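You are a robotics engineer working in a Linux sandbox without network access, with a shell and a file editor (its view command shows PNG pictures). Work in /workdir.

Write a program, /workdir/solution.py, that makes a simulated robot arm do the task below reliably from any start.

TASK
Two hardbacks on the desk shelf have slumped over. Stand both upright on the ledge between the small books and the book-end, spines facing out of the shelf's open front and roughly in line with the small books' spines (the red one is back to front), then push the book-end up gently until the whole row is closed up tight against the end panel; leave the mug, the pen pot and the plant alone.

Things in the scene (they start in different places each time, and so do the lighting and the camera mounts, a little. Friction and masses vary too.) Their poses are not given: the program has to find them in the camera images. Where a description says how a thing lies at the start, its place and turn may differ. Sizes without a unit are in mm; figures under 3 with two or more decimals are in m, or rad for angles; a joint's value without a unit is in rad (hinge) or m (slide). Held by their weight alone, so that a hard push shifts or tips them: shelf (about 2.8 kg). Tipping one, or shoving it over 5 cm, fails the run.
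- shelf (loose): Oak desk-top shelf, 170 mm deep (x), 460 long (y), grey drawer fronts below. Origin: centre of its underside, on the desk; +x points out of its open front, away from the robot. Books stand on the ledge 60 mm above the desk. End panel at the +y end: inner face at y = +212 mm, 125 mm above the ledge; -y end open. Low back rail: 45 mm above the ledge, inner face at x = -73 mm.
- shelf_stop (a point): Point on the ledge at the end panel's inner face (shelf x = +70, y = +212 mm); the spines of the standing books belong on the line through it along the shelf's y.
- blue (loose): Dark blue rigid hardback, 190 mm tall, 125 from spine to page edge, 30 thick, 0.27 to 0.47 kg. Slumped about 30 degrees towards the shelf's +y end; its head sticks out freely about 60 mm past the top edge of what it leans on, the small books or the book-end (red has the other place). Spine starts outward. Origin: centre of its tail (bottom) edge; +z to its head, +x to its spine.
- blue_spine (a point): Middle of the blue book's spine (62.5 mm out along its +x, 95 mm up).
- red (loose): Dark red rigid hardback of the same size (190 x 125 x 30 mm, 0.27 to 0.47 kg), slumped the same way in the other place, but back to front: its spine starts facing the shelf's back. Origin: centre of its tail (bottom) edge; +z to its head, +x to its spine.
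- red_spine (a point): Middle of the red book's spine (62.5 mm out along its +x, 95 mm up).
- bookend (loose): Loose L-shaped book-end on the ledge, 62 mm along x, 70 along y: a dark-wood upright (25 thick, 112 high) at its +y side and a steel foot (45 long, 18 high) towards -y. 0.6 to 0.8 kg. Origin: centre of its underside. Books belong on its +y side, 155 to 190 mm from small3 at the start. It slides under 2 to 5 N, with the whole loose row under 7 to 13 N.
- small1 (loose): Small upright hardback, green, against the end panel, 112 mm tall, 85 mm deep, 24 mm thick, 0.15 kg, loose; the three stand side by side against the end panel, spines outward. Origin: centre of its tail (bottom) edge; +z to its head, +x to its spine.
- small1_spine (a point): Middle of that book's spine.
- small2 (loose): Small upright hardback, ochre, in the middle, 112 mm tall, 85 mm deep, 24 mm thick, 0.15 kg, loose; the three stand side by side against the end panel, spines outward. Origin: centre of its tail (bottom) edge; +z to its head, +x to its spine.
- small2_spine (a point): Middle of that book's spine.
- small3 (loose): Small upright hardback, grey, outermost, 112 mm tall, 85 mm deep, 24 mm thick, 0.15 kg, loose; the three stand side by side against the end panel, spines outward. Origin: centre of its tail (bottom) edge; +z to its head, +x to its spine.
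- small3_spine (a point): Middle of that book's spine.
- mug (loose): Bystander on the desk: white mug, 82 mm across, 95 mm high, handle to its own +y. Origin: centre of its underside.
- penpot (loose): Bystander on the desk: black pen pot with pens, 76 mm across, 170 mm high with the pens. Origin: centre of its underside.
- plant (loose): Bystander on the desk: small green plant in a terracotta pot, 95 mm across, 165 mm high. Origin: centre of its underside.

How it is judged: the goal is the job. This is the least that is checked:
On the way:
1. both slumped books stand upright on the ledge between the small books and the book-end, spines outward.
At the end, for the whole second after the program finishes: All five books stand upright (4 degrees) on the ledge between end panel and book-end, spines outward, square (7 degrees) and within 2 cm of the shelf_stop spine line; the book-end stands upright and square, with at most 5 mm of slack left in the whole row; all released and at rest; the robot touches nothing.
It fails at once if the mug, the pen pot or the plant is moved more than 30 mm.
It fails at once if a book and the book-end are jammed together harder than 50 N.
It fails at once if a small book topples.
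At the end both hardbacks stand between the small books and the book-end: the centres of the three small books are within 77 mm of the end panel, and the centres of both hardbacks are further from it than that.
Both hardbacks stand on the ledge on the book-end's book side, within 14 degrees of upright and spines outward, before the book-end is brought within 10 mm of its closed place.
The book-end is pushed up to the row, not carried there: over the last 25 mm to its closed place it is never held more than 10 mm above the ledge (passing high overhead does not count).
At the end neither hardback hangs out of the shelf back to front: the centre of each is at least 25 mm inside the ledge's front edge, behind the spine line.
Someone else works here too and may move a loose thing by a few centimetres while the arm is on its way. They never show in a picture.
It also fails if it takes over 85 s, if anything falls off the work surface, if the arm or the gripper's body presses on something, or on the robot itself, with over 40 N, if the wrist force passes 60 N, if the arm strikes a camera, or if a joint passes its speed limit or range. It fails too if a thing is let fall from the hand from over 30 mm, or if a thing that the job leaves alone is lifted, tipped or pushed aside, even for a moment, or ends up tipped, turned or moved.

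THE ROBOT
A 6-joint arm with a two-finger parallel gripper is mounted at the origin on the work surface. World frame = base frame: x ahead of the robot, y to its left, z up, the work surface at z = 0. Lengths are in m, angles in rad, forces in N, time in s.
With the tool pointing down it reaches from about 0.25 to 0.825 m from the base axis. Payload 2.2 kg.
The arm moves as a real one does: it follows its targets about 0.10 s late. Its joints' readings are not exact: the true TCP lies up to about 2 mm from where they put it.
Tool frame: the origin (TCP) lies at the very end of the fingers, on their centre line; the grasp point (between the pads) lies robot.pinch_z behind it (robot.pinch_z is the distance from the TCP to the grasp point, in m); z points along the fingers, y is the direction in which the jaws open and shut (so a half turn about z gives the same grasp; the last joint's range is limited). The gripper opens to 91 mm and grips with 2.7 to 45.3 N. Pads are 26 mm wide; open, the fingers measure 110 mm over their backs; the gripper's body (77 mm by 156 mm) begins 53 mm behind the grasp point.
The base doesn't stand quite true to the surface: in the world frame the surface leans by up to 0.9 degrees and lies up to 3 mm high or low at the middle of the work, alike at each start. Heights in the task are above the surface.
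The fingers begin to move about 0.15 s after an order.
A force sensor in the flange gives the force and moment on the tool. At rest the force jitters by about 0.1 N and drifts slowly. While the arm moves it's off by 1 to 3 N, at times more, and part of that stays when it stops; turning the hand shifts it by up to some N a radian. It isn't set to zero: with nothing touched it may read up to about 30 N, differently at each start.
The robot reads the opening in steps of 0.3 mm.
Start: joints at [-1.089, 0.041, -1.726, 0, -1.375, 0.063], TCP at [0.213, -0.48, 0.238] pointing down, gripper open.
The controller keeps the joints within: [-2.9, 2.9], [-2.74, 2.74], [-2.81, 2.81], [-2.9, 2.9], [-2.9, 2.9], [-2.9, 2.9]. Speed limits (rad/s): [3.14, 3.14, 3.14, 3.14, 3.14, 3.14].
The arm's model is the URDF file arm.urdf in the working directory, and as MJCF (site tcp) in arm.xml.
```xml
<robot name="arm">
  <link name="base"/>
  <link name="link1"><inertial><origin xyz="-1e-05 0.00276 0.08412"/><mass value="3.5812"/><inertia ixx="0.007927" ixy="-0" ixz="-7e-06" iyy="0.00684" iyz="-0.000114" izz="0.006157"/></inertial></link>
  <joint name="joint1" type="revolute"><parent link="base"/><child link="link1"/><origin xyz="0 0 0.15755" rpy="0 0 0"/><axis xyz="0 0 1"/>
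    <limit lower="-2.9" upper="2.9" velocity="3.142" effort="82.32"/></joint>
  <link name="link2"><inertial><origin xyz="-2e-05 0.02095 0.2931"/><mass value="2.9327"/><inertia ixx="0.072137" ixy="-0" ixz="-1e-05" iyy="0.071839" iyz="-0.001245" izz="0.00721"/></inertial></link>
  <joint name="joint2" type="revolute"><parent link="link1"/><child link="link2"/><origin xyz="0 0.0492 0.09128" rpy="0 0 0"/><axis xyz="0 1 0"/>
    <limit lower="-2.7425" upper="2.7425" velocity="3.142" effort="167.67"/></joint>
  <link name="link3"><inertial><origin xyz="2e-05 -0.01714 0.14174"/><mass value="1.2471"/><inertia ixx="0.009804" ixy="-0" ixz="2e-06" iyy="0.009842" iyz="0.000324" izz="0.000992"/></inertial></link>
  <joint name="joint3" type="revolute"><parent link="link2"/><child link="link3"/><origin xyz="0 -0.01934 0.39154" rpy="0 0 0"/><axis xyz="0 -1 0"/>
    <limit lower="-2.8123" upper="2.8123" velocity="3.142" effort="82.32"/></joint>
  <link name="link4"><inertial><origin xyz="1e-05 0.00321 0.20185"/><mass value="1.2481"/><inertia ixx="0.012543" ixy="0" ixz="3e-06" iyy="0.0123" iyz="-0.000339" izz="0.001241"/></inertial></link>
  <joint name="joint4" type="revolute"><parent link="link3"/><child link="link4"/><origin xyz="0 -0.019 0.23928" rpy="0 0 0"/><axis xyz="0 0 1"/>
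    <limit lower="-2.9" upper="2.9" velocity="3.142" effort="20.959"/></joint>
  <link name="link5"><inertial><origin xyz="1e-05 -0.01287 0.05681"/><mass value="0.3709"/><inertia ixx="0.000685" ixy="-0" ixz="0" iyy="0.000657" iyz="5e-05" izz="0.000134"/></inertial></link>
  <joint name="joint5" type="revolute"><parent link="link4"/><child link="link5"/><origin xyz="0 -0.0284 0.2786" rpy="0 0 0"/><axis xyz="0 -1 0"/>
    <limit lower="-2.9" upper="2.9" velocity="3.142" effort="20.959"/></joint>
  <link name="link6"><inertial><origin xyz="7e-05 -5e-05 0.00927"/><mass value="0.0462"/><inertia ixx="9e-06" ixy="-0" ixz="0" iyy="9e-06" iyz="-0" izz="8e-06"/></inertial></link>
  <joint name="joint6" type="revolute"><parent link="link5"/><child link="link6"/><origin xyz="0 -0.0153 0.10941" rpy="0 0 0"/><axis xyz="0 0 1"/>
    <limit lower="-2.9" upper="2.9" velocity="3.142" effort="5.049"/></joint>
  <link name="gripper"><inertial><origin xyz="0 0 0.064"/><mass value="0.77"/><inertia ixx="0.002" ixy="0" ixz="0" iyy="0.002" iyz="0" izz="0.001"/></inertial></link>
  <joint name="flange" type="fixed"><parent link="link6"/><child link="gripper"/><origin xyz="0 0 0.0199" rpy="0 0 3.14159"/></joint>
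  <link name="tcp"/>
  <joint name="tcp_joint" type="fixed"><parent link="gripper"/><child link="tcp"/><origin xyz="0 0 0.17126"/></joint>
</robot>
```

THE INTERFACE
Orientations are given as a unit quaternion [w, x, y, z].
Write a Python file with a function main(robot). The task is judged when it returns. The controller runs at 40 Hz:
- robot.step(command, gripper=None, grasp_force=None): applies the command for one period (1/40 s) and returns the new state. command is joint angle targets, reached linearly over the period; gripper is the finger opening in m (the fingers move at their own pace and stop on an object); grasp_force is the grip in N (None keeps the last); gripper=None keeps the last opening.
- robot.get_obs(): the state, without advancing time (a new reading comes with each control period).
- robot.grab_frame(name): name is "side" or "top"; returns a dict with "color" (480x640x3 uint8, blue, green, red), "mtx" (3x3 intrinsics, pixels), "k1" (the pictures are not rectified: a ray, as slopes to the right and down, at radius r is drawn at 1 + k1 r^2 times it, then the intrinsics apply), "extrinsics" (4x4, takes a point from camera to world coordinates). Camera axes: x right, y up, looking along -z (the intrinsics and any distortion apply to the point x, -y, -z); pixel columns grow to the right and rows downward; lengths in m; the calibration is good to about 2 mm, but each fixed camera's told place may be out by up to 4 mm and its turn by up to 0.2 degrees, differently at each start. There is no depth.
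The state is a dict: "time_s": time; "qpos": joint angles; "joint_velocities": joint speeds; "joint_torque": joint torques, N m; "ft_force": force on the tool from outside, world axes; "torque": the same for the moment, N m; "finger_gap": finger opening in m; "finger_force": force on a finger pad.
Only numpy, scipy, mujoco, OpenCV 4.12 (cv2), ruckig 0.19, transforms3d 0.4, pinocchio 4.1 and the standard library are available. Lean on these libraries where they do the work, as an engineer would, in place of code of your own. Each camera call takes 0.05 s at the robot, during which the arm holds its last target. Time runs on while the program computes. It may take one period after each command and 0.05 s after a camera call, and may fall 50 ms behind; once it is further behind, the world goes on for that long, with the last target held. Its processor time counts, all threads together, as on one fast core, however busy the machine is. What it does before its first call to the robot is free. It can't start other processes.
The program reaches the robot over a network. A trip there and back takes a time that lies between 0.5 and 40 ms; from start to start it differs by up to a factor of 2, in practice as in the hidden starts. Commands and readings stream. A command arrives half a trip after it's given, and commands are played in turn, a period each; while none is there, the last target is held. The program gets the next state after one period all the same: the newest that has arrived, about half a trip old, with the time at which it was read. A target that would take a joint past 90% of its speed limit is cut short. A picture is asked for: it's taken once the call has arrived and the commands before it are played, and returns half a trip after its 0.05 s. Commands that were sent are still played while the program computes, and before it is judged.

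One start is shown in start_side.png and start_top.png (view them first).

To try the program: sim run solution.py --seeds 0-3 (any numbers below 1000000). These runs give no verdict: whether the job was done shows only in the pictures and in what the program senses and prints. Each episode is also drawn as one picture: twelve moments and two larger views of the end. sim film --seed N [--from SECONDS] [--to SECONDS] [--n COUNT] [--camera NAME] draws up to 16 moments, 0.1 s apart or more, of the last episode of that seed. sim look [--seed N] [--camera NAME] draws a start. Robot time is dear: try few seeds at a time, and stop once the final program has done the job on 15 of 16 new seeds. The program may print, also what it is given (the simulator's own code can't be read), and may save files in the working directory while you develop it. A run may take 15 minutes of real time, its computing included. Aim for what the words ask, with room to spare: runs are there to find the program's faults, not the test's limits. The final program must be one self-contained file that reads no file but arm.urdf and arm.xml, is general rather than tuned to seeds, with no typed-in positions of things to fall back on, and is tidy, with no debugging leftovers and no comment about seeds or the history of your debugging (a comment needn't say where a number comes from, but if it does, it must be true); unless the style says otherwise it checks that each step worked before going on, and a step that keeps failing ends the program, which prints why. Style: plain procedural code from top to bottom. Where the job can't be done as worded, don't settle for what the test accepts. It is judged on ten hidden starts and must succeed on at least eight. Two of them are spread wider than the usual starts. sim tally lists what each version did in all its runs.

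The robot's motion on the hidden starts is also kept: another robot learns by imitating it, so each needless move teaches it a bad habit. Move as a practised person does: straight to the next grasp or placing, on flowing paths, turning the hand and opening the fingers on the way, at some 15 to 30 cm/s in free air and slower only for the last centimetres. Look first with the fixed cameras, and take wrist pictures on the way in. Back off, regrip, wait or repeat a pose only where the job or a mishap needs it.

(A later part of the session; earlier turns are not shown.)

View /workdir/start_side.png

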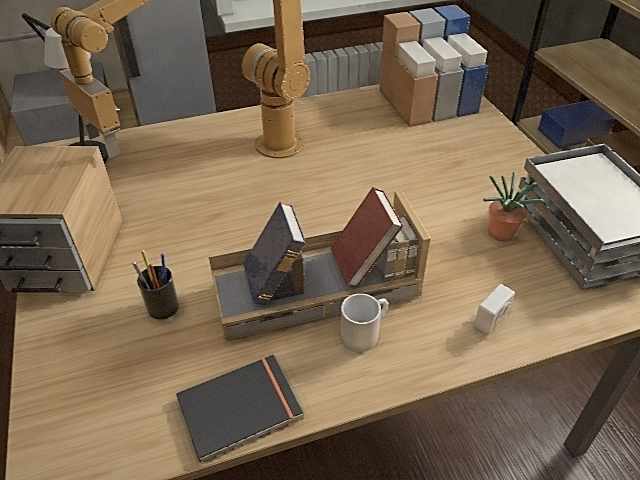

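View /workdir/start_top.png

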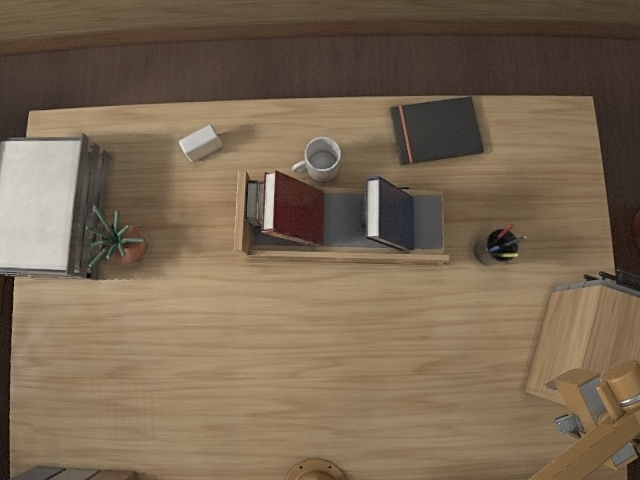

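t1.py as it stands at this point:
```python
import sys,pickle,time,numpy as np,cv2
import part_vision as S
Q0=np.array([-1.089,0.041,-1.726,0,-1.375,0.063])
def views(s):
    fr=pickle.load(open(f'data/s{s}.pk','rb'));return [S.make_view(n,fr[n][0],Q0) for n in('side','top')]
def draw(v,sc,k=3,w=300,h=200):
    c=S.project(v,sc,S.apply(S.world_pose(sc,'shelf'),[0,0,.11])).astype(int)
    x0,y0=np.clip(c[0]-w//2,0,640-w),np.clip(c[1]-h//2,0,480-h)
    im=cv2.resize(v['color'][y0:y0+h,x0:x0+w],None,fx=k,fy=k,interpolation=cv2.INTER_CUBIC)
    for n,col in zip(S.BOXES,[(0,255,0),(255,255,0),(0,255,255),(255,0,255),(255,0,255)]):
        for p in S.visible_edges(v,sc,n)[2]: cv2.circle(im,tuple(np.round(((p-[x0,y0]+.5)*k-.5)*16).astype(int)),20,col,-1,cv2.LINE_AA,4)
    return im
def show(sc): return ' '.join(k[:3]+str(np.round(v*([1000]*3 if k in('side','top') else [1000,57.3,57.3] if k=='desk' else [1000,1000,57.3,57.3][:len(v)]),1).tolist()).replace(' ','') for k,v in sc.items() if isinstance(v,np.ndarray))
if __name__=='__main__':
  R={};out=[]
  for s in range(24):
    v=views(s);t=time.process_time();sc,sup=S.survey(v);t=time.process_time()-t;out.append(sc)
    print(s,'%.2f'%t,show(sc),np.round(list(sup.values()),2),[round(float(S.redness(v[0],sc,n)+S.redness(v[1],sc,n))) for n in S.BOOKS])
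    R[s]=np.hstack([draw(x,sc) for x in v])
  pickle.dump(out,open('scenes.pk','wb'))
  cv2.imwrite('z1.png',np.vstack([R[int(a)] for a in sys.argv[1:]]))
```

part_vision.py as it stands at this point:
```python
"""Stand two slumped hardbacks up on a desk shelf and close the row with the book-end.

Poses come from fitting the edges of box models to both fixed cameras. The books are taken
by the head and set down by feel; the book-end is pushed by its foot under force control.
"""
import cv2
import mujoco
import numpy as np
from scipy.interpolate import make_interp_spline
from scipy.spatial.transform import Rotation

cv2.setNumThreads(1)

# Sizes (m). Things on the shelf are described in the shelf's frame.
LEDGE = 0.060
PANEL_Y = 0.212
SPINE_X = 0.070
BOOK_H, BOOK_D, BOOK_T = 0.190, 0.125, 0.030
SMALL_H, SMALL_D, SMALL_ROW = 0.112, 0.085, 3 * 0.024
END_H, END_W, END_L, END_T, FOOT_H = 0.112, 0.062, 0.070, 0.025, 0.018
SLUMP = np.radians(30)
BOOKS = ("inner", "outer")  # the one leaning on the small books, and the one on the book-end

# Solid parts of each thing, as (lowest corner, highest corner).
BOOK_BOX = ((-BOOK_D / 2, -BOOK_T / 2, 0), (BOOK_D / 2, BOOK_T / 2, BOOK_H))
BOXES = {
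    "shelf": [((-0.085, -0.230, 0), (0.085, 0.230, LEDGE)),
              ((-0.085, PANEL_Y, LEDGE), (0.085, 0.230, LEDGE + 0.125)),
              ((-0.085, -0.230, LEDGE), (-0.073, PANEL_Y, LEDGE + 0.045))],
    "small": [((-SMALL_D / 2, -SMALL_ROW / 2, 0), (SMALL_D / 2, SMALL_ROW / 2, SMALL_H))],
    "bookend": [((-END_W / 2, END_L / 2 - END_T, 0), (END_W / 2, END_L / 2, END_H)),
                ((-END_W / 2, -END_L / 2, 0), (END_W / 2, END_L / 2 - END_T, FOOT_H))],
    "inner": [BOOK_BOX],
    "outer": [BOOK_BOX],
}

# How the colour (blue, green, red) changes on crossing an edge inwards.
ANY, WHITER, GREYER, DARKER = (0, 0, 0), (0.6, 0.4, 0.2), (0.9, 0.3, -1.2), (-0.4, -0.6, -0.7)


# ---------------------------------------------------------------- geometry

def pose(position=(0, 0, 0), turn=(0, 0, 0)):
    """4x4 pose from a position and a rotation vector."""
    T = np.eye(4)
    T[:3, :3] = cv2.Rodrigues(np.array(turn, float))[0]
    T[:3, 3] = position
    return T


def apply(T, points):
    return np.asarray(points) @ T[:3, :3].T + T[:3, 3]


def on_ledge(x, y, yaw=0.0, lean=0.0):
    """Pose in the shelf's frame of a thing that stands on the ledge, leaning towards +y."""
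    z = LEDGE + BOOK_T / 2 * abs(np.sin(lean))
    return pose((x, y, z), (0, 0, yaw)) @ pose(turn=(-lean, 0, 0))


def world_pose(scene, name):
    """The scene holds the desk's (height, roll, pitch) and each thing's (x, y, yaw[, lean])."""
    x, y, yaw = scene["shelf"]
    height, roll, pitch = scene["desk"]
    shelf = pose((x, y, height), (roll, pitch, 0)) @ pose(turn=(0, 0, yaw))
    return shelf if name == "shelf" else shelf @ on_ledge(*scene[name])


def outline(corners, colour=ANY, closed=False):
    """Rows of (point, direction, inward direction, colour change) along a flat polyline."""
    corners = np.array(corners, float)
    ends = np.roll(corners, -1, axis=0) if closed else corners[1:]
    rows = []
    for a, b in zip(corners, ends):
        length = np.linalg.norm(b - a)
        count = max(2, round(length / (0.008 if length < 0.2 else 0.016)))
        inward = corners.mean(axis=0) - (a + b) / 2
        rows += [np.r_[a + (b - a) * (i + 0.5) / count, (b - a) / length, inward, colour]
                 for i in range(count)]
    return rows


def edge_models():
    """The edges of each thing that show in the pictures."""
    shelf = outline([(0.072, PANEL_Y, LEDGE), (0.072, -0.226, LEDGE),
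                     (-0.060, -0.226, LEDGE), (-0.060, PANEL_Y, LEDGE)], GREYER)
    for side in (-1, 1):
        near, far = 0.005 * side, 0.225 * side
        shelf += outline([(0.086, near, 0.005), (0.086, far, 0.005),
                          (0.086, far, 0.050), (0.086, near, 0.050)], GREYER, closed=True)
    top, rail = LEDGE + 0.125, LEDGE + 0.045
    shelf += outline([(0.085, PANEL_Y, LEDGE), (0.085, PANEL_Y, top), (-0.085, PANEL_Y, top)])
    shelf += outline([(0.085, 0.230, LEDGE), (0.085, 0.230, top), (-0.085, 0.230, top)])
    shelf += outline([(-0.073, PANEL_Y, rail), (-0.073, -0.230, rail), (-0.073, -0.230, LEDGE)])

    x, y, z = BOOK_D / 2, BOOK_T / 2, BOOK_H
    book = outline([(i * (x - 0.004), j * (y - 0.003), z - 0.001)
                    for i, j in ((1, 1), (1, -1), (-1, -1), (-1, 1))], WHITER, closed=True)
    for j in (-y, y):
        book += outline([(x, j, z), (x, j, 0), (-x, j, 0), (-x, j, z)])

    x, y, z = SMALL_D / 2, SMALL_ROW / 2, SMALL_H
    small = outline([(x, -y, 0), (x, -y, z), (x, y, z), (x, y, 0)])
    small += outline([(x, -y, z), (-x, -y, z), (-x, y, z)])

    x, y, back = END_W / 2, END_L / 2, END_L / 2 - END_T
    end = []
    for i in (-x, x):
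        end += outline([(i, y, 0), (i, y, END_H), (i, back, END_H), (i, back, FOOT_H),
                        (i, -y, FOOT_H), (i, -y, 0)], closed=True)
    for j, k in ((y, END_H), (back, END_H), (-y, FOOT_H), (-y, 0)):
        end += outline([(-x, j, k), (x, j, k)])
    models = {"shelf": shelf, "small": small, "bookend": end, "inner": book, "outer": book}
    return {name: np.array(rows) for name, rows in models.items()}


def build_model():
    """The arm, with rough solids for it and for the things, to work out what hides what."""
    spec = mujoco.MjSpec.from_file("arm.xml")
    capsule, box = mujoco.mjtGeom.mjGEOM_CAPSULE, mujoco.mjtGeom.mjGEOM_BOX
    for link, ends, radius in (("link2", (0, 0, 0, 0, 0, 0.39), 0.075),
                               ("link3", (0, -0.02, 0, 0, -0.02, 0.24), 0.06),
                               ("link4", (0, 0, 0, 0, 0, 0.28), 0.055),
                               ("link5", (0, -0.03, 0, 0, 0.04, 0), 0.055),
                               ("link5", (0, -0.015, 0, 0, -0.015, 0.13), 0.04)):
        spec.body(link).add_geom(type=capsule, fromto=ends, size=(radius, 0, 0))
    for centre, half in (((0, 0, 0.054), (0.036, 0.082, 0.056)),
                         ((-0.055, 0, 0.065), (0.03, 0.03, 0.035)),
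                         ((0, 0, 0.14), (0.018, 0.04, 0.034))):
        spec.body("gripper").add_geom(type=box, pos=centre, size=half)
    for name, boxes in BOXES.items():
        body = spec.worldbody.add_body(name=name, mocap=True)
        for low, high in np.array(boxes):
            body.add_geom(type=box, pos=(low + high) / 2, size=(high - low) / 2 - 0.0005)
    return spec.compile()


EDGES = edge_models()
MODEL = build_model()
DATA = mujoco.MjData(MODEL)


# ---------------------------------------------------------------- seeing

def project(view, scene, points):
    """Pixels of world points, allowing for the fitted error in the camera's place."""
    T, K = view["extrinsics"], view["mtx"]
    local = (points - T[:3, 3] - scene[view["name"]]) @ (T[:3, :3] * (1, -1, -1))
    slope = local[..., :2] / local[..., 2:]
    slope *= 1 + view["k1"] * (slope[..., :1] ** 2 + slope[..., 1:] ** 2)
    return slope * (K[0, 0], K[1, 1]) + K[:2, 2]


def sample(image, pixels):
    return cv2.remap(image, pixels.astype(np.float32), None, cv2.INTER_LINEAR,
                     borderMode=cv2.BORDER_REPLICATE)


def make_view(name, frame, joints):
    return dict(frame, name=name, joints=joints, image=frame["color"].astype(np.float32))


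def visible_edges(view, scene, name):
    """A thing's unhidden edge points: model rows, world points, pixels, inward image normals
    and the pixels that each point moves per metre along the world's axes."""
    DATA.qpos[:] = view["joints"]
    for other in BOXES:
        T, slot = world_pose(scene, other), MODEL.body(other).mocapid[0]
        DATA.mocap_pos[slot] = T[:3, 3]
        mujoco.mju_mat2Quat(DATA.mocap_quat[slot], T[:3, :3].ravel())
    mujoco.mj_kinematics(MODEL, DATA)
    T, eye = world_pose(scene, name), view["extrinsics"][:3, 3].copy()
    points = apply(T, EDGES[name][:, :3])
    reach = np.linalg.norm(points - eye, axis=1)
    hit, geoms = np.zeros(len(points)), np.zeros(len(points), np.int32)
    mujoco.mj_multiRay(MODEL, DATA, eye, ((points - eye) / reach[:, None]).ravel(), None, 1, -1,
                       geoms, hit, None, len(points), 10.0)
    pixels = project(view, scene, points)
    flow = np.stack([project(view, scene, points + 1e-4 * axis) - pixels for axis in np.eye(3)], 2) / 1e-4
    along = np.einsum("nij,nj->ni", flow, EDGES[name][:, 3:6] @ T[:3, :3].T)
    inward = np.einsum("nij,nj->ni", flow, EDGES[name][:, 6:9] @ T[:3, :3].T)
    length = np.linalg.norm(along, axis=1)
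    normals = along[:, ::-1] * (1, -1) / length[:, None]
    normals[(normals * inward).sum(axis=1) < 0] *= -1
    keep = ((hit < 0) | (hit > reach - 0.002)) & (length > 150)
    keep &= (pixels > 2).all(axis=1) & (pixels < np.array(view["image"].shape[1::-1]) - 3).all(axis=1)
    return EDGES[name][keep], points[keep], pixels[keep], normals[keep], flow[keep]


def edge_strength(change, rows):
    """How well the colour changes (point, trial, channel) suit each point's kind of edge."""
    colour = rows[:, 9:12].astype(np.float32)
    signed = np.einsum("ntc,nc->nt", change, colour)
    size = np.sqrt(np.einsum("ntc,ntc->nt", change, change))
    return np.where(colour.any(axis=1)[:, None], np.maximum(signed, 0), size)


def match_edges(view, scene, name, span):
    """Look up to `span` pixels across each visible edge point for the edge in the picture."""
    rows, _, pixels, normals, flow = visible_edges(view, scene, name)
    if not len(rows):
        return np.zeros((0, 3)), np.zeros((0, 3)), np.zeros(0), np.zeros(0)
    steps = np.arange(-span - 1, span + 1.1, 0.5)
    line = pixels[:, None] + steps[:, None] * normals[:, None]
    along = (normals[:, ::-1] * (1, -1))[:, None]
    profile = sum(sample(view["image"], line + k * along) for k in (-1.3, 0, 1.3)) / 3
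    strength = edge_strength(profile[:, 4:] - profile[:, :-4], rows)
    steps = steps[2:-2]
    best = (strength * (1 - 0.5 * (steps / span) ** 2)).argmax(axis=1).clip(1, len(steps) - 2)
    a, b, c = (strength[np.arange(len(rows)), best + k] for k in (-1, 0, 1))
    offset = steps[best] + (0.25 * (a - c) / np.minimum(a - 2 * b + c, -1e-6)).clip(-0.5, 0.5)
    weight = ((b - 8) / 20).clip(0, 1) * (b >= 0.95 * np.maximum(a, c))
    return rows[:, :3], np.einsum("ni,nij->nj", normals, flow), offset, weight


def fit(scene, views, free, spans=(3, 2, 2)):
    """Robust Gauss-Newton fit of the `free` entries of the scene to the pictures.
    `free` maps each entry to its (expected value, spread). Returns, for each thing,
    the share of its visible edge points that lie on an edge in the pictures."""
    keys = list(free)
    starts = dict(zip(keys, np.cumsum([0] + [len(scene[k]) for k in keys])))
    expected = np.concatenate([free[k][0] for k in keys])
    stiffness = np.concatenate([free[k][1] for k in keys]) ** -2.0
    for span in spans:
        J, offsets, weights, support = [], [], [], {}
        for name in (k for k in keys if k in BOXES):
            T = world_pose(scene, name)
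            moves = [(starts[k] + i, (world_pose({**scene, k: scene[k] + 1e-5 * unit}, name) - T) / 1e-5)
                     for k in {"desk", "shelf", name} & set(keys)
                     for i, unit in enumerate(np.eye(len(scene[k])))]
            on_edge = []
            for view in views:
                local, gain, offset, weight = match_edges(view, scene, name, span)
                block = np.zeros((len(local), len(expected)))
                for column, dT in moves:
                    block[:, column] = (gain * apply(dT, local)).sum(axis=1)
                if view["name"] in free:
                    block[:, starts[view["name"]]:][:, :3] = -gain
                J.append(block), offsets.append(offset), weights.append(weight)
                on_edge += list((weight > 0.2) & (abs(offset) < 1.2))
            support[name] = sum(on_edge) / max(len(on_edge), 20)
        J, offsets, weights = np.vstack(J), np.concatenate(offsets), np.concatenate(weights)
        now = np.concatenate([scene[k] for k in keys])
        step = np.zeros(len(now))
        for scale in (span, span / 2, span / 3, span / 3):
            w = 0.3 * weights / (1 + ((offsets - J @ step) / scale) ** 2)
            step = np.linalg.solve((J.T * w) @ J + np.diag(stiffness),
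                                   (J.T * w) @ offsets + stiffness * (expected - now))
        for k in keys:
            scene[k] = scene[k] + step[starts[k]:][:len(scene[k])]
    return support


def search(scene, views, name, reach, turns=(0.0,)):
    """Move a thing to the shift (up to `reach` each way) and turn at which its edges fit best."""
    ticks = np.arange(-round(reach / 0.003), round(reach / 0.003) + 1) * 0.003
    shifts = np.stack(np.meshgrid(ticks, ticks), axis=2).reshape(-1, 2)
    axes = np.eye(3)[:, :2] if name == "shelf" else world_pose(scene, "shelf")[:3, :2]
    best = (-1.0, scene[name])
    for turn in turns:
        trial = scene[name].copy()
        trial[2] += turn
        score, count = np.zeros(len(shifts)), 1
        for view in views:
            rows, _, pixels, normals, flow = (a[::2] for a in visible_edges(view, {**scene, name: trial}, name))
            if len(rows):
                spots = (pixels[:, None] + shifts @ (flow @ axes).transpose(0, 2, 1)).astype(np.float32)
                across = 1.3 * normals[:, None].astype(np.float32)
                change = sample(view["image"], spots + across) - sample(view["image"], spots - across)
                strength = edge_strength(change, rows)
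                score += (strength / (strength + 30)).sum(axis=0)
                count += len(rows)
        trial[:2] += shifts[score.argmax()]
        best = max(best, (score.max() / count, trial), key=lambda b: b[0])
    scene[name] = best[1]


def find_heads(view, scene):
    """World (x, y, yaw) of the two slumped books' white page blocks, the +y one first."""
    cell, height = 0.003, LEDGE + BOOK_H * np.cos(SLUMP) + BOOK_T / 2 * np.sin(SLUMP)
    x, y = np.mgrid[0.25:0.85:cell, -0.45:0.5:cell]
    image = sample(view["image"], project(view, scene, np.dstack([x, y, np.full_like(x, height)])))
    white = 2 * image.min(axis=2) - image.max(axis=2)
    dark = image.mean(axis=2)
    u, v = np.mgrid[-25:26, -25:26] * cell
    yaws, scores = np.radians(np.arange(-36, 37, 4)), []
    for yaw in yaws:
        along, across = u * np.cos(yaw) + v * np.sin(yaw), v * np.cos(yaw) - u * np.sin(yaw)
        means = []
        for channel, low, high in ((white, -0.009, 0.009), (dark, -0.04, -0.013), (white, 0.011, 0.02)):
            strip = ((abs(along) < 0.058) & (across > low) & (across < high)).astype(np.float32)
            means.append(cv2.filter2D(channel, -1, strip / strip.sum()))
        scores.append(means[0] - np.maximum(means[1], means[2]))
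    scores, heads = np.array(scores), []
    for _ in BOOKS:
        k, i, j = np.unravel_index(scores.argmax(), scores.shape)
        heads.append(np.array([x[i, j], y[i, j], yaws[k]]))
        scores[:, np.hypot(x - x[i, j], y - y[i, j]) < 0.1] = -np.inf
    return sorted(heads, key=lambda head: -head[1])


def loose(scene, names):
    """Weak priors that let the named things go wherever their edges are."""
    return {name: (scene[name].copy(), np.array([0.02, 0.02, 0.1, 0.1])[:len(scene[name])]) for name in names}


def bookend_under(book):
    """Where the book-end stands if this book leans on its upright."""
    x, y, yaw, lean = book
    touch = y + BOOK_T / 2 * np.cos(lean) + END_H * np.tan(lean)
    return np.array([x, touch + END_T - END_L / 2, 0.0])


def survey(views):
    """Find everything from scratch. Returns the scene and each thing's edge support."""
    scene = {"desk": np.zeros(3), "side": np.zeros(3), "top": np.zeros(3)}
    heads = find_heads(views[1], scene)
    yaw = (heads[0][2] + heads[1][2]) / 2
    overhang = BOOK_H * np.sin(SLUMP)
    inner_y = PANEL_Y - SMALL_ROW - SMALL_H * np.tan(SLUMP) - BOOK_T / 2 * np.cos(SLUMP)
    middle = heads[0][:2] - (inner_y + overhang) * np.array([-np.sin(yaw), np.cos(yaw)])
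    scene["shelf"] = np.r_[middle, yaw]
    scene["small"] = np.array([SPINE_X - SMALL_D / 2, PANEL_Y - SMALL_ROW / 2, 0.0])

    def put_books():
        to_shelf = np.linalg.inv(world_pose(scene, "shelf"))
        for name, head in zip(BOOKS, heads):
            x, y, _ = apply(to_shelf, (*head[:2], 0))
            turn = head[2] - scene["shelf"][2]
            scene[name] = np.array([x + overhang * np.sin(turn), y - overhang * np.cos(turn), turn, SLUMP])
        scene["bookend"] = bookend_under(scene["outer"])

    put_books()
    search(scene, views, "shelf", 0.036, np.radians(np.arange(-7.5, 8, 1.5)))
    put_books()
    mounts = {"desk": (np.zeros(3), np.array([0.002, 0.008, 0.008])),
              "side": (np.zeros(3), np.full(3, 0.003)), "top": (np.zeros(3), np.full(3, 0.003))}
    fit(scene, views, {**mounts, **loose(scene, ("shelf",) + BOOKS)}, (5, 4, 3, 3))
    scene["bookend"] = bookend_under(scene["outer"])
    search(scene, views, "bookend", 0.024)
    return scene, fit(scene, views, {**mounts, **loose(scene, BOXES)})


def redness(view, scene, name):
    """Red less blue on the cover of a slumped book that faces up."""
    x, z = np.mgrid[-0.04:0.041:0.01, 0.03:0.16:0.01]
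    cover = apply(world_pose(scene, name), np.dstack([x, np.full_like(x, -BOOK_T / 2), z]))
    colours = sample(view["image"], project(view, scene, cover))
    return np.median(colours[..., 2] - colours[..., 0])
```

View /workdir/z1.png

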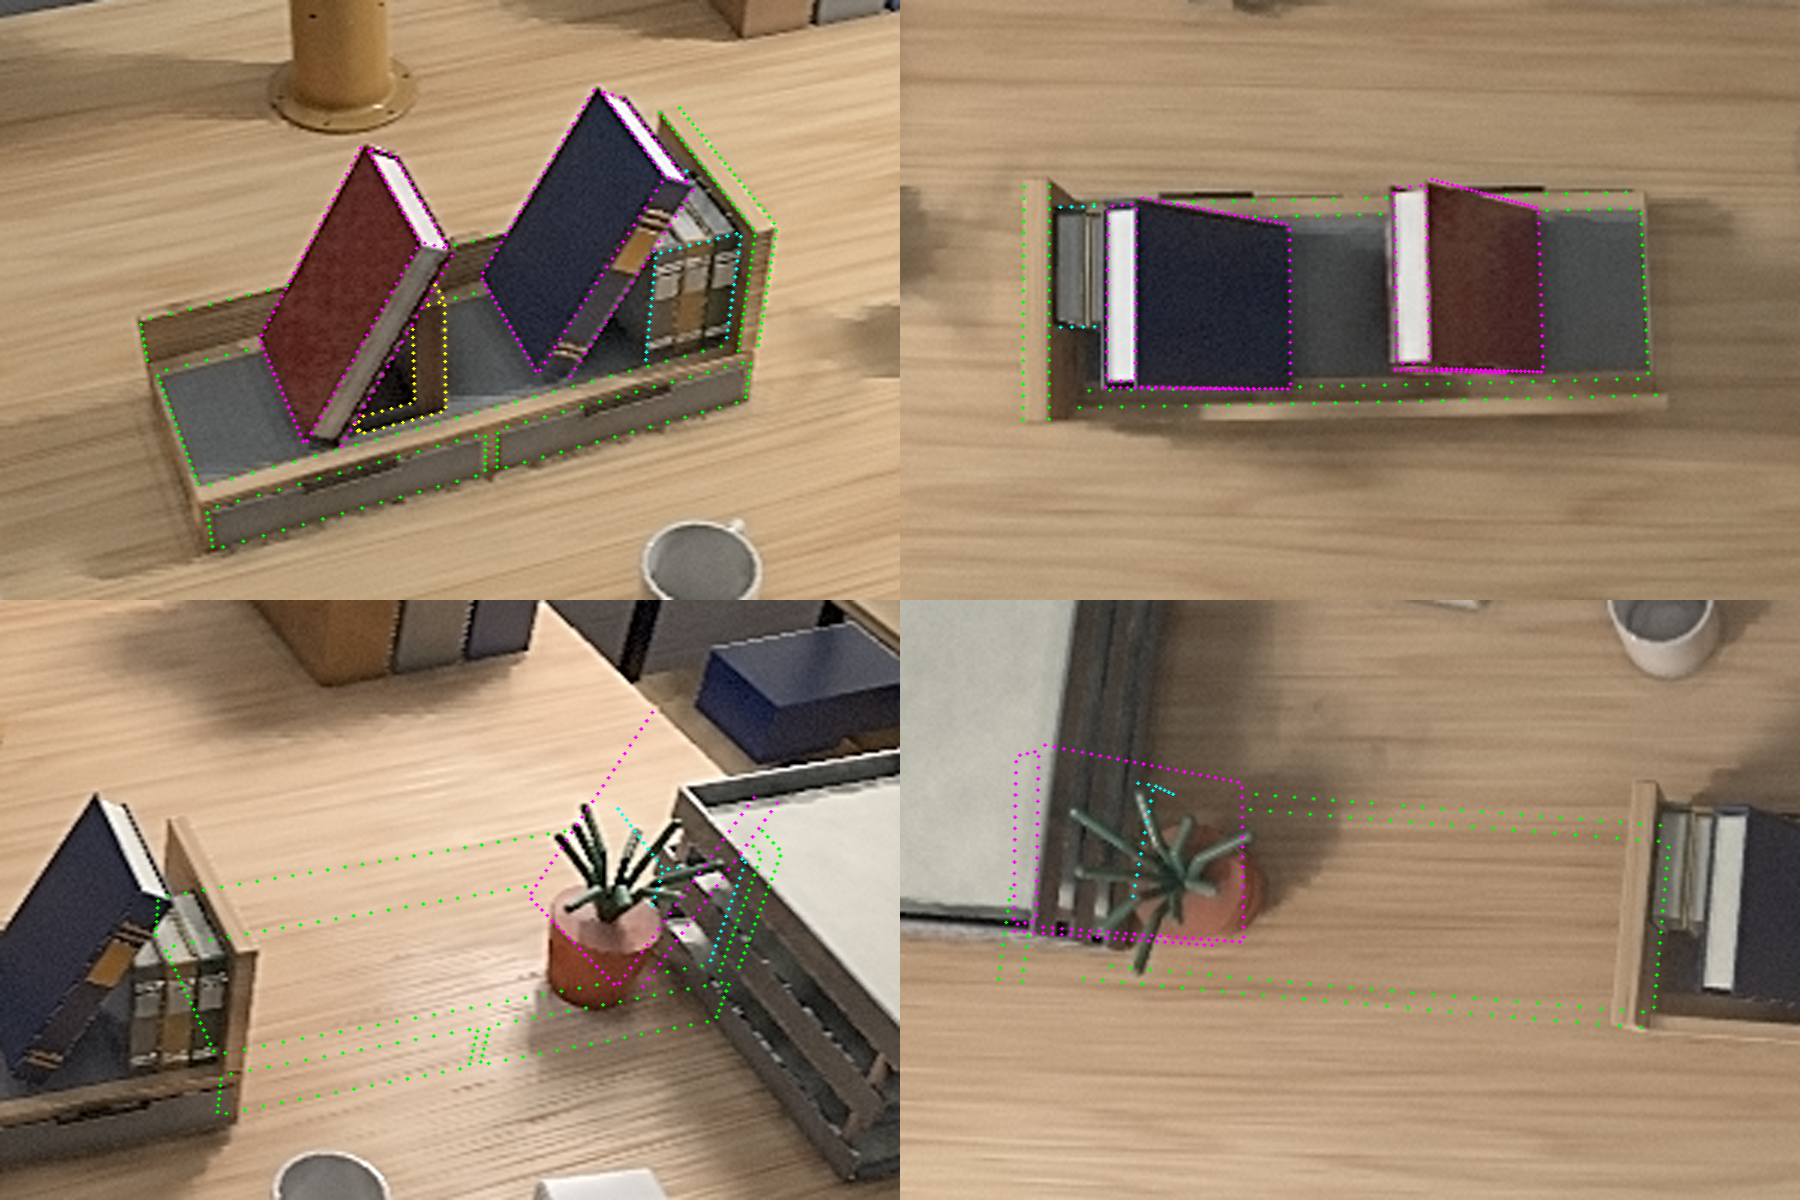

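```bash
cd /workdir; python3 - <<'E'
s=open('part_vision.py').read()
a=s.index('def find_heads');b=s.index('def loose')
s=s[:a]+'''def find_heads(view, scene):
    """World (x, y, yaw) of the two slumped books' white page blocks, the +y one first."""
    cell, height = 0.003, LEDGE + BOOK_H * np.cos(SLUMP) + BOOK_T / 2 * np.sin(SLUMP)
    x, y = np.mgrid[0.2:0.9:cell, -0.5:0.55:cell]
    image = sample(view["image"], project(view, scene, np.dstack([x, y, np.full_like(x, height)])))
    blue, green, red = cv2.split(image)
    white_and_mean = cv2.merge([2 * np.minimum(blue, red) - np.maximum(blue, red), green])
    size, found = x.shape[::-1], []
    for yaw in np.arange(-36, 37, 4):
        turn = cv2.getRotationMatrix2D((size[0] / 2, size[1] / 2), float(yaw), 1)
        strips = cv2.blur(cv2.warpAffine(white_and_mean, turn, size, flags=cv2.WARP_INVERSE_MAP | cv2.INTER_LINEAR,
                                         borderMode=cv2.BORDER_REPLICATE), (5, 39))
        # A white strip, with the dark cover on its -y side and no more white on its +y side.
        score = strips[:, 8:-6, 0] - np.maximum(strips[:, :-14, 1], strips[:, 14:, 0])
        for _ in range(3):
            _, value, _, (j, i) = cv2.minMaxLoc(score)
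            score[max(i - 30, 0):i + 30, max(j - 20, 0):j + 20] = -255
            column, row = turn @ (j + 8, i, 1)
            found.append((value, np.array([x[0, 0] + row * cell, y[0, 0] + column * cell, np.radians(yaw)])))
    pairs = []
    for value_a, a in found:
        for value_b, b in found:
            dx, dy, twist = a - b
            if 0.13 < np.hypot(dx, dy) < 0.29 and abs(twist) < 0.25 and abs(np.arctan2(-dx, dy) - a[2]) < 0.35:
                pairs.append((value_a + value_b, (a, b)))
    return max(pairs, key=lambda pair: pair[0])[1] if pairs else None


'''+s[b:]
open('part_vision.py','w').write(s)
E
export OMP_NUM_THREADS=1 OPENBLAS_NUM_THREADS=1; python3 t1.py 5 6; python3 - <<'E'
import cProfile,pstats,t1
v=t1.views(3);cProfile.run('t1.S.survey(v)','/tmp/p');pstats.Stats('/tmp/p').sort_stats('cumtime').print_stats(18)
E
```

View /workdir/z1.png

```text
0 0.62 des[0.2,0.2,-0.1] sid[3.8,0.1,-1.0] top[-3.8,-0.1,0.5] she[518.0,45.5,-14.0] sma[29.3,178.4,-1.4] inn[18.5,60.5,0.2,30.0] out[-3.6,-131.5,-0.7,29.7] boo[20.1,-63.7,-0.8] [0.79 0.88 0.86 0.89 0.88] [92, -11]
1 0.60 des[-1.4,0.4,0.1] sid[0.3,2.3,1.0] top[-0.3,-2.3,2.1] she[562.2,127.9,13.0] sma[23.4,178.3,1.2] inn[2.9,61.3,-0.6,30.2] out[9.0,-141.2,-0.7,29.9] boo[18.9,-84.6,-0.3] [0.86 0.83 0.75 0.84 0.84] [123, -37]
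2 0.61 des[-2.1,0.4,-0.1] sid[0.8,-0.7,4.1] top[-0.8,0.7,0.6] she[555.7,-33.4,-11.5] sma[25.2,176.3,0.6] inn[12.2,61.1,-0.4,30.2] out[8.7,-137.0,-0.2,29.5] boo[14.8,-70.1,0.8] [0.74 0.74 0.79 0.8  0.81] [-31, 98]
3 0.62 des[-0.8,0.2,0.1] sid[0.6,-1.9,1.3] top[-0.6,1.9,0.5] she[464.9,-36.4,2.5] sma[25.3,174.5,0.0] inn[1.0,60.8,-0.6,29.9] out[9.5,-130.5,-0.5,29.4] boo[30.9,-63.2,0.2] [0.76 0.72 0.86 0.91 0.88] [-30, 90]
4 0.60 des[-0.9,0.3,-0.1] sid[1.1,0.2,0.1] top[-1.1,-0.2,1.9] she[519.6,58.7,-12.2] sma[27.8,177.9,-0.6] inn[16.0,60.4,0.4,30.1] out[14.7,-125.0,-0.4,29.7] boo[36.9,-59.1,2.0] [0.65 0.67 0.81 0.88 0.84] [83, -3]
5 0.61 des[-0.3,0.6,-0.1] sid[1.7,-0.1,-0.7] top[-1.7,0.1,1.5] she[508.2,147.4,-6.3] sma[24.7,174.0,0.9] inn[1.5,60.2,-0.2,30.3] out[14.1,-128.1,0.2,30.3] boo[39.1,-60.7,2.8] [0.87 0.89 0.9  0.85 0.86] [-37, 88]
6 0.61 des[-1.9,0.2,-0.0] sid[0.3,-2.6,3.6] top[-0.3,2.6,0.7] she[505.7,-136.3,-3.4] sma[26.8,178.8,-1.6] inn[2.0,61.2,-0.5,29.9] out[18.1,-128.5,0.1,29.7] boo[38.6,-61.7,0.0] [0.69 0.76 0.74 0.81 0.93] [-13, 78]
7 0.63 des[-0.4,0.3,-0.1] sid[1.5,-0.5,0.1] top[-1.5,0.5,0.8] she[492.6,71.0,-7.8] sma[27.7,174.1,1.0] inn[13.1,60.9,-0.2,29.9] out[15.4,-136.7,0.0,29.7] boo[28.0,-69.4,0.3] [0.73 0.81 0.88 0.87 0.83] [-18, 97]
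8 0.61 des[-0.1,0.4,0.1] sid[2.2,0.3,-0.1] top[-2.2,-0.3,0.2] she[493.3,59.7,8.2] sma[28.9,175.1,-0.7] inn[5.9,60.5,-0.1,30.0] out[4.2,-128.9,-0.0,29.6] boo[23.2,-63.1,0.1] [0.69 0.91 0.85 0.84 0.89] [92, -4]
9 0.62 des[-0.6,0.4,0.1] sid[3.3,0.6,0.5] top[-3.3,-0.6,0.9] she[490.7,-103.5,8.3] sma[27.3,177.2,1.0] inn[10.2,59.7,-0.5,30.2] out[18.2,-125.1,-0.3,29.7] boo[37.1,-59.5,1.2] [0.75 0.76 0.82 0.87 0.88] [98, -5]
10 0.64 des[0.2,0.4,0.1] sid[2.0,-2.7,-2.3] top[-2.0,2.7,2.0] she[486.3,31.8,-10.2] sma[27.4,178.2,-0.4] inn[9.0,59.9,-0.1,30.2] out[17.7,-128.6,-0.2,29.5] boo[38.2,-62.5,-0.3] [0.62 0.69 0.82 0.85 0.89] [77, 15]
11 0.62 des[-0.2,0.2,-0.0] sid[0.0,0.0,-0.7] top[-0.0,-0.0,1.2] she[480.1,46.4,-13.4] sma[24.1,176.1,-0.7] inn[6.9,59.4,0.1,30.4] out[3.9,-146.6,-0.4,29.9] boo[25.3,-79.8,0.9] [0.75 0.67 0.95 0.9  0.9 ] [90, 12]
12 0.60 des[-0.7,0.5,-0.0] sid[2.7,0.9,0.2] top[-2.7,-0.9,1.4] she[577.0,-40.1,-9.2] sma[25.7,175.3,-1.1] inn[0.8,59.5,-0.1,30.5] out[-0.0,-139.1,0.3,30.0] boo[24.8,-72.9,2.4] [0.79 0.58 0.87 0.82 0.77] [-33, 95]
13 0.63 des[0.6,0.2,-0.1] sid[4.1,0.1,-2.5] top[-4.2,-0.1,1.2] she[487.8,52.0,-6.8] sma[25.4,174.6,-0.7] inn[2.7,59.6,-0.1,30.3] out[6.6,-129.5,-0.3,29.6] boo[27.5,-63.2,1.1] [0.77 0.81 0.88 0.85 0.92] [77, -12]
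14 0.62 des[-1.5,0.4,-0.1] sid[0.2,1.9,2.5] top[-0.2,-1.9,1.0] she[556.7,-29.4,10.5] sma[23.3,182.3,0.0] inn[7.9,59.3,-0.8,30.6] out[10.9,-140.4,-0.2,30.2] boo[33.8,-72.3,2.2] [0.82 0.93 0.91 0.78 0.83] [-29, 83]
15 0.61 des[-0.8,0.3,-0.1] sid[1.5,-0.7,0.7] top[-1.6,0.7,1.0] she[459.6,-16.5,-13.0] sma[26.2,177.0,0.1] inn[10.0,56.8,-0.0,31.4] out[21.8,-148.2,-0.3,29.7] boo[37.0,-80.4,-1.5] [0.75 0.75 0.85 0.85 0.94] [77, 8]
16 0.37 des[-1.5,0.4,0.0] sid[0.2,0.5,1.8] top[-0.2,-0.5,1.6] she[579.4,-5.8,-4.3] sma[30.0,173.1,1.9] inn[11.6,56.2,0.1,31.9] out[8.1,-125.9,-0.3,29.9] boo[33.3,-59.1,1.5] [0.79 0.76 0.9  0.83 0.95] [85, -9]
17 0.38 des[-1.5,0.3,-0.1] sid[0.6,1.9,2.2] top[-0.5,-1.9,1.1] she[551.6,14.0,-3.7] sma[24.9,175.4,0.9] inn[5.9,61.1,-0.4,30.1] out[15.0,-128.5,0.0,29.7] boo[39.5,-62.1,0.2] [0.72 0.85 0.84 0.84 0.84] [-26, 90]
18 0.36 des[-0.7,0.4,-0.0] sid[1.0,-1.7,-0.8] top[-1.0,1.7,2.4] she[476.0,-7.0,-11.9] sma[30.6,179.9,-3.0] inn[13.0,60.2,-0.2,30.0] out[19.6,-126.1,0.2,29.7] boo[37.8,-83.2,0.6] [0.79 0.5  0.79 0.9  0.9 ] [-36, 94]
19 0.37 des[-1.2,0.3,0.0] sid[1.5,2.3,1.3] top[-1.5,-2.3,1.3] she[568.0,38.7,-12.5] sma[27.2,173.4,2.6] inn[9.7,61.0,-0.0,30.0] out[16.0,-131.5,-0.1,29.8] boo[31.6,-64.7,-0.2] [0.69 0.76 0.89 0.86 0.82] [85, -12]
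20 0.49 des[-1.5,0.1,0.1] sid[0.6,0.3,3.0] top[-0.6,-0.3,0.5] she[461.3,10.8,0.7] sma[29.5,173.0,2.9] inn[16.6,61.2,-0.2,29.6] out[-5.4,-146.9,-0.5,29.2] boo[20.9,-81.4,-0.1] [0.75 0.77 0.82 0.94 0.84] [94, -30]
21 0.37 des[-0.5,0.4,-0.1] sid[3.8,1.7,2.0] top[-3.8,-1.7,-0.8] she[554.9,55.5,-11.9] sma[27.0,175.2,-0.7] inn[1.0,60.9,-0.5,29.9] out[1.5,-127.9,0.1,29.5] boo[23.9,-60.9,-0.2] [0.7  0.71 0.91 0.87 0.75] [-19, 96]
22 0.38 des[0.3,0.6,0.1] sid[2.2,-1.4,-0.9] top[-2.2,1.4,0.2] she[554.8,73.5,4.3] sma[27.1,174.5,2.8] inn[9.0,60.3,-0.1,30.3] out[10.4,-146.4,0.3,30.9] boo[25.9,-76.9,1.0] [0.62 0.8  0.92 0.76 0.84] [-19, 87]
23 0.38 des[-0.2,0.2,-0.2] sid[3.4,0.7,-0.0] top[-3.4,-0.7,0.4] she[489.9,-10.6,-11.1] sma[24.4,177.5,0.0] inn[6.6,61.1,-0.4,29.9] out[13.9,-141.4,0.3,29.7] boo[28.1,-73.5,-1.6] [0.7  0.74 0.84 0.88 0.81] [-35, 95]
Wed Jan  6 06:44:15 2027    /tmp/p

         37571 function calls in 0.351 seconds

   Ordered by: cumulative time
   List reduced from 147 to 18 due to restriction <18>

   ncalls  tottime  percall  cumtime  percall filename:lineno(function)
      734    0.015    0.000    0.166    0.000 /workdir/part_vision.py:61(world_pose)
     2604    0.020    0.000    0.144    0.000 /workdir/part_vision.py:43(pose)
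     2604    0.101    0.000    0.101    0.000 {Rodrigues}
      568    0.007    0.000    0.065    0.000 /workdir/part_vision.py:55(on_ledge)
        1    0.019    0.019    0.057    0.057 /workdir/part_vision.py:278(find_heads)
      203    0.001    0.000    0.039    0.000 /workdir/part_vision.py:154(sample)
      203    0.036    0.000    0.036    0.000 {remap}
       75    0.006    0.000    0.024    0.000 /workdir/part_vision.py:190(edge_strength)
      313    0.022    0.000    0.022    0.000 /workdir/part_vision.py:145(project)
      358    0.019    0.000    0.019    0.000 {built-in method numpy._core._multiarray_umath.c_einsum}
       79    0.002    0.000    0.015    0.000 {built-in method builtins.sum}
       19    0.014    0.001    0.014    0.001 {warpAffine}
      208    0.004    0.000    0.013    0.000 /workdir/part_vision.py:206(<genexpr>)
       19    0.009    0.000    0.009    0.000 {blur}
      972    0.008    0.000    0.008    0.000 {method 'reduce' of 'numpy.ufunc' objects}
       78    0.007    0.000    0.007    0.000 {built-in method mujoco._functions.mj_multiRay}
```

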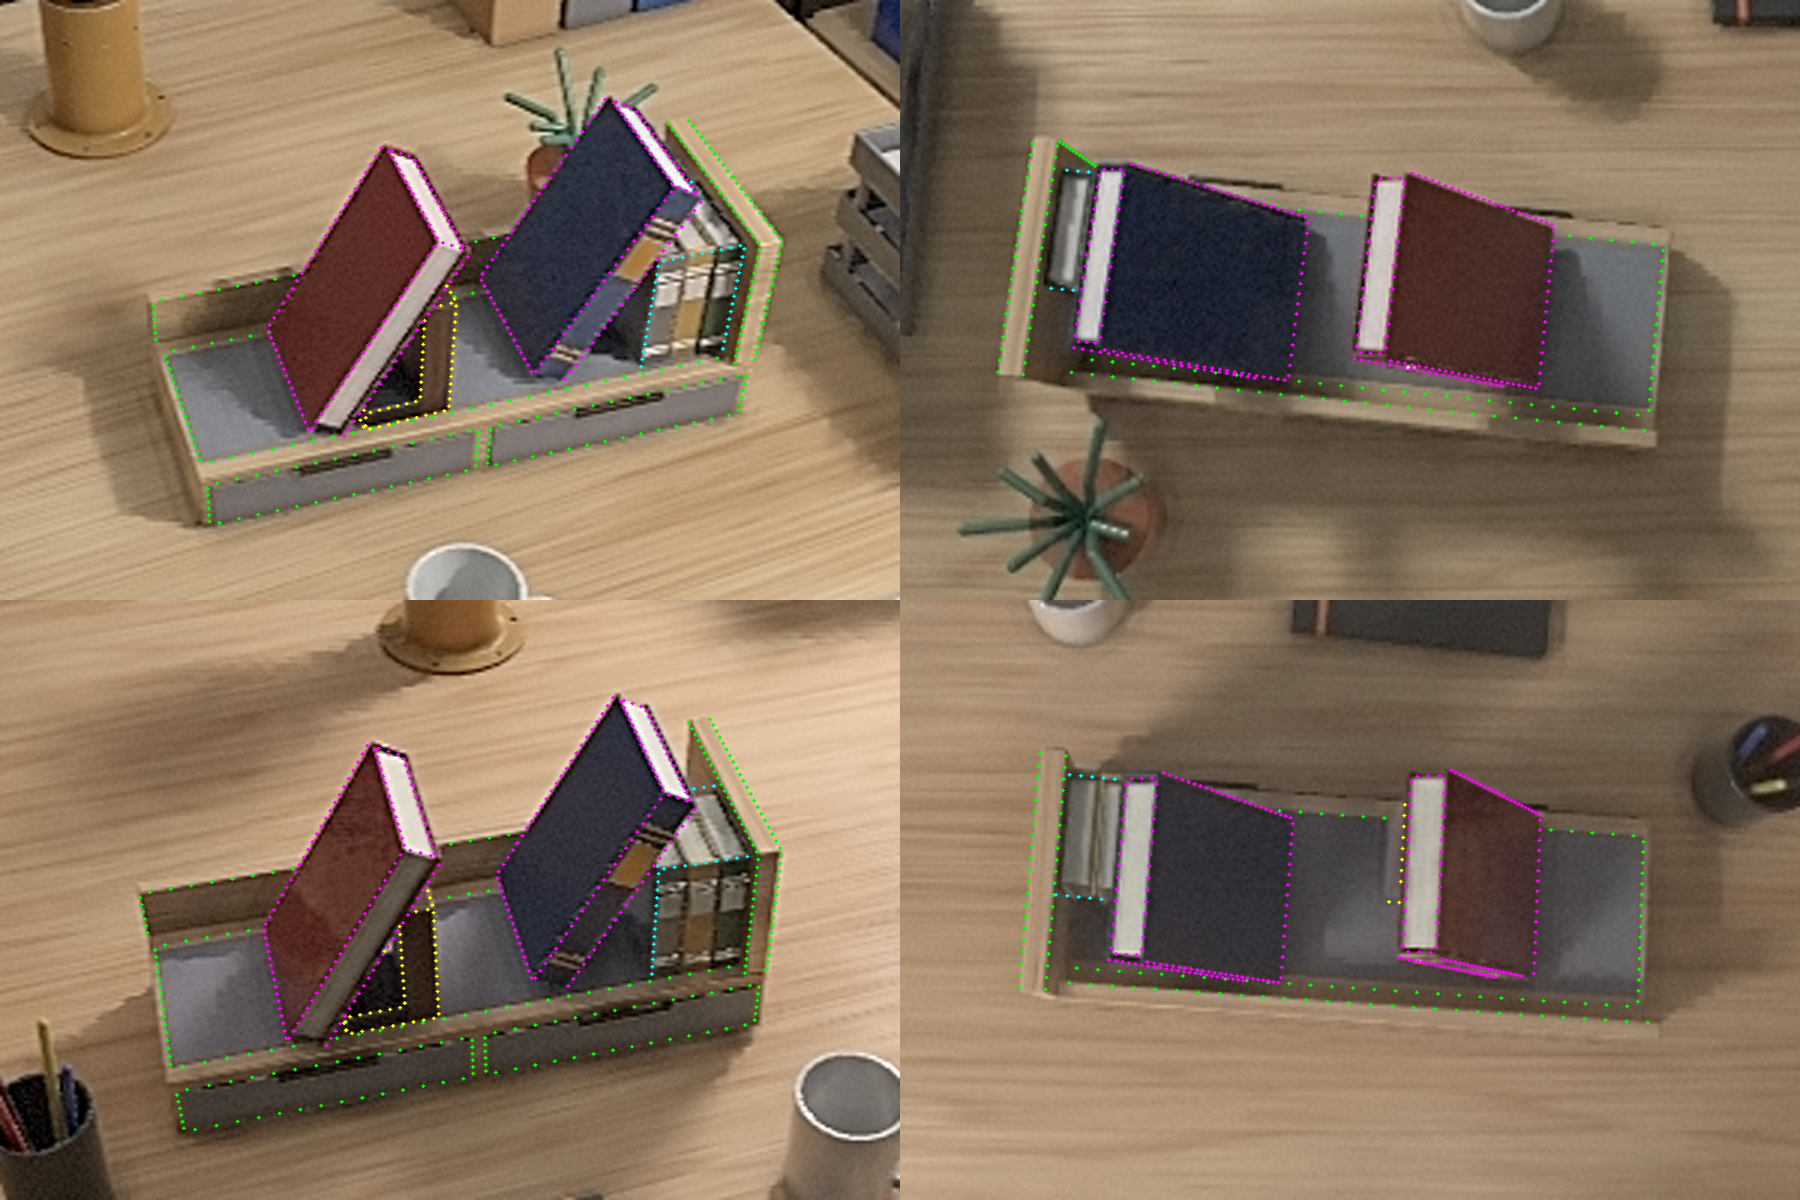

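```bash
cd /workdir; export OMP_NUM_THREADS=1 OPENBLAS_NUM_THREADS=1; cat > t2.py <<'E'
import t1,pickle,numpy as np
S=t1.S
scs=pickle.load(open('scenes.pk','rb'));acc={}
for s,sc in enumerate(scs):
    for v in t1.views(s):
        for n in S.BOXES:
            loc,g,off,w=S.match_edges(v,sc,n,3)
            rows=S.visible_edges(v,sc,n)[0];T=S.world_pose(sc,n)
            for r,gi,o,wi in zip(rows,g@T[:3,:3],off,w):
                ax=abs(r[3:6]).argmax();p=np.round(r[:3]*1000,1);p[ax]=np.nan
                k=('book' if n in S.BOOKS else n,str(p),v['name'])
                acc.setdefault(k,[]).append(np.r_[o,wi,gi*np.sign(1)])
for k in sorted(acc):
    a=np.array(acc[k]);good=a[:,1]>.3
    if good.sum()<20:continue
    b=a[good];ref=b[0,2:];sg=np.sign(b[:,2:]@ref);o=b[:,0]*sg;g=(b[:,2:]*sg[:,None]).mean(0)
    print(k,len(a),'%.2f'%good.mean(),'px %.2f mad %.2f'%(np.median(o),np.median(abs(o-np.median(o)))),'mm',np.round(np.median(o)*g/(g@g)*1000,1))
E
python3 t2.py
```

```text
('book', '[ 58.5   nan 189. ]', 'side') 140 0.99 px -0.39 mad 0.36 mm [ 0.4 -0.  -0.7]
('book', '[ 58.5   nan 189. ]', 'top') 144 0.98 px 0.93 mad 0.28 mm [-1.8  0.  -0.4]
('book', '[ 62.5 -15.    nan]', 'side') 1152 0.95 px -0.29 mad 0.33 mm [0.4 0.5 0. ]
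('book', '[ 62.5 -15.    nan]', 'top') 1152 0.97 px 0.20 mad 0.23 mm [-0.4  0.1  0. ]
('book', '[ nan  12. 189.]', 'side') 690 1.00 px 0.45 mad 0.13 mm [-0.  -0.6 -0.8]
('book', '[ nan  12. 189.]', 'top') 720 1.00 px 0.46 mad 0.10 mm [ 0.  -0.7 -0.6]
('book', '[ nan -12. 189.]', 'side') 692 1.00 px 0.18 mad 0.13 mm [-0.   0.3  0.3]
('book', '[ nan -12. 189.]', 'top') 720 1.00 px 0.16 mad 0.09 mm [-0.   0.3  0.2]
('book', '[ nan -15.   0.]', 'side') 765 0.91 px 0.19 mad 0.22 mm [0.  0.3 0.3]
('book', '[ nan -15.   0.]', 'top') 768 0.80 px -0.12 mad 0.39 mm [-0.  -0.2 -0.1]
('book', '[-58.5   nan 189. ]', 'side') 138 0.86 px 0.76 mad 0.27 mm [ 0.8  0.  -1.5]
('book', '[-58.5   nan 189. ]', 'top') 144 0.96 px 0.75 mad 0.52 mm [ 1.5 -0.   0.1]
('book', '[-62.5  15.    nan]', 'top') 1152 0.83 px 0.36 mad 0.42 mm [ 0.8 -0.1  0. ]
('book', '[-62.5 -15.    nan]', 'side') 1148 0.95 px 0.18 mad 0.16 mm [0.2 0.3 0. ]
('book', '[-62.5 -15.    nan]', 'top') 1145 0.92 px -0.27 mad 0.51 mm [-0.6  0.1  0. ]
('book', '[62.5 15.   nan]', 'side') 1152 0.83 px 0.45 mad 0.51 mm [-0.6 -0.8 -0. ]
('bookend', '[ 31.  nan 112.]', 'side') 42 0.98 px 0.16 mad 0.40 mm [ 0.2 -0.  -0.3]
('bookend', '[ 31. -35.  nan]', 'side') 40 0.75 px -1.13 mad 0.93 mm [-0.5 -2.6  0. ]
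('bookend', '[ nan  35. 112.]', 'side') 63 1.00 px -0.28 mad 0.43 mm [-0.  -0.6 -0.2]
('bookend', '[ nan -35.   0.]', 'side') 39 0.90 px -0.37 mad 1.27 mm [-0.  -0.8 -0.1]
('bookend', '[31. 10. nan]', 'side') 232 0.89 px -0.47 mad 0.41 mm [0.3 1.  0. ]
('bookend', '[31. 35. nan]', 'side') 331 1.00 px 0.09 mad 0.15 mm [-0.1 -0.2  0. ]
('bookend', '[31. nan  0.]', 'side') 211 0.99 px 0.04 mad 0.11 mm [-0.1 -0.   0.1]
('bookend', '[31. nan 18.]', 'side') 132 0.92 px -0.07 mad 0.61 mm [ 0.1 -0.  -0.1]
('shelf', '[  86. -225.   nan]', 'side') 144 0.49 px 0.97 mad 0.13 mm [0.2 2.2 0. ]
('shelf', '[  nan -226.   60.]', 'side') 384 0.93 px -0.10 mad 0.16 mm [ 0.  -0.2 -0. ]
('shelf', '[  nan -226.   60.]', 'top') 384 0.77 px 0.16 mad 0.16 mm [-0.   0.4 -0. ]
('shelf', '[ -73. -230.   nan]', 'side') 144 0.98 px -0.55 mad 0.26 mm [-0.1 -1.3  0. ]
('shelf', '[ 85. 212.  nan]', 'side') 384 0.97 px 0.09 mad 0.13 mm [-0.1 -0.2  0. ]
('shelf', '[ 85. 212.  nan]', 'top') 70 0.99 px -0.13 mad 0.10 mm [ 0.2 -0.2  0. ]
('shelf', '[ 85. 230.  nan]', 'side') 384 0.96 px 0.67 mad 0.30 mm [-0.8 -1.3 -0. ]
('shelf', '[ 86. 225.  nan]', 'side') 144 0.71 px 0.66 mad 0.34 mm [-0.8 -1.4 -0. ]
('shelf', '[ nan 212. 185.]', 'side') 504 1.00 px -0.32 mad 0.19 mm [-0.   0.6  0.4]
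('shelf', '[ nan 212. 185.]', 'top') 504 1.00 px -0.30 mad 0.18 mm [-0.   0.6  0.1]
('shelf', '[ nan 230. 185.]', 'side') 504 0.88 px 0.30 mad 0.54 mm [-0.  -0.6 -0.4]
('shelf', '[ nan 230. 185.]', 'top') 504 0.86 px 0.08 mad 0.15 mm [-0.  -0.2 -0. ]
('shelf', '[-60.  nan  60.]', 'side') 192 0.76 px 1.37 mad 0.13 mm [ 2.3  0.  -2.5]
('shelf', '[-60.  nan  60.]', 'top') 622 0.04 px 2.39 mad 0.11 mm [ 5.5 -0.   0.2]
('shelf', '[-73.  nan 105.]', 'side') 278 1.00 px -0.12 mad 0.18 mm [-0.2  0.   0.2]
('shelf', '[-73.  nan 105.]', 'top') 672 0.99 px -0.31 mad 0.13 mm [0.7 0.  0. ]
('shelf', '[72. nan 60.]', 'side') 632 0.79 px 0.39 mad 0.19 mm [-0.7 -0.   0.6]
('shelf', '[72. nan 60.]', 'top') 241 0.79 px 0.19 mad 0.16 mm [-0.4  0.  -0.1]
('shelf', '[86.  5. nan]', 'side') 144 0.52 px 0.48 mad 0.11 mm [0.4 1.1 0. ]
('shelf', '[86. -5. nan]', 'side') 144 0.45 px 0.75 mad 0.16 mm [-0.6 -1.7 -0. ]
('shelf', '[86. nan  5.]', 'side') 672 0.37 px -0.31 mad 0.18 mm [ 0.6  0.  -0.5]
('shelf', '[86. nan 50.]', 'side') 672 0.77 px -0.20 mad 0.19 mm [-0.3  0.   0.3]
('small', '[ 42.5   nan 112. ]', 'side') 214 0.95 px -0.34 mad 0.44 mm [-0.5  0.   0.6]
('small', '[ 42.5   nan 112. ]', 'top') 96 0.80 px -0.19 mad 0.78 mm [0.4 0.  0.1]
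('small', '[ 42.5 -36.    nan]', 'side') 331 0.97 px 0.03 mad 0.34 mm [ 0.   0.1 -0. ]
('small', '[-42.5   nan 112. ]', 'side') 42 0.76 px 1.99 mad 0.52 mm [ 3.  -0.  -3.6]
('small', '[-42.5   nan 112. ]', 'top') 94 0.70 px 0.94 mad 0.79 mm [ 2.  -0.   0.2]
('small', '[42.5 36.   nan]', 'side') 196 0.78 px 0.26 mad 0.37 mm [-0.3 -0.5 -0. ]
```

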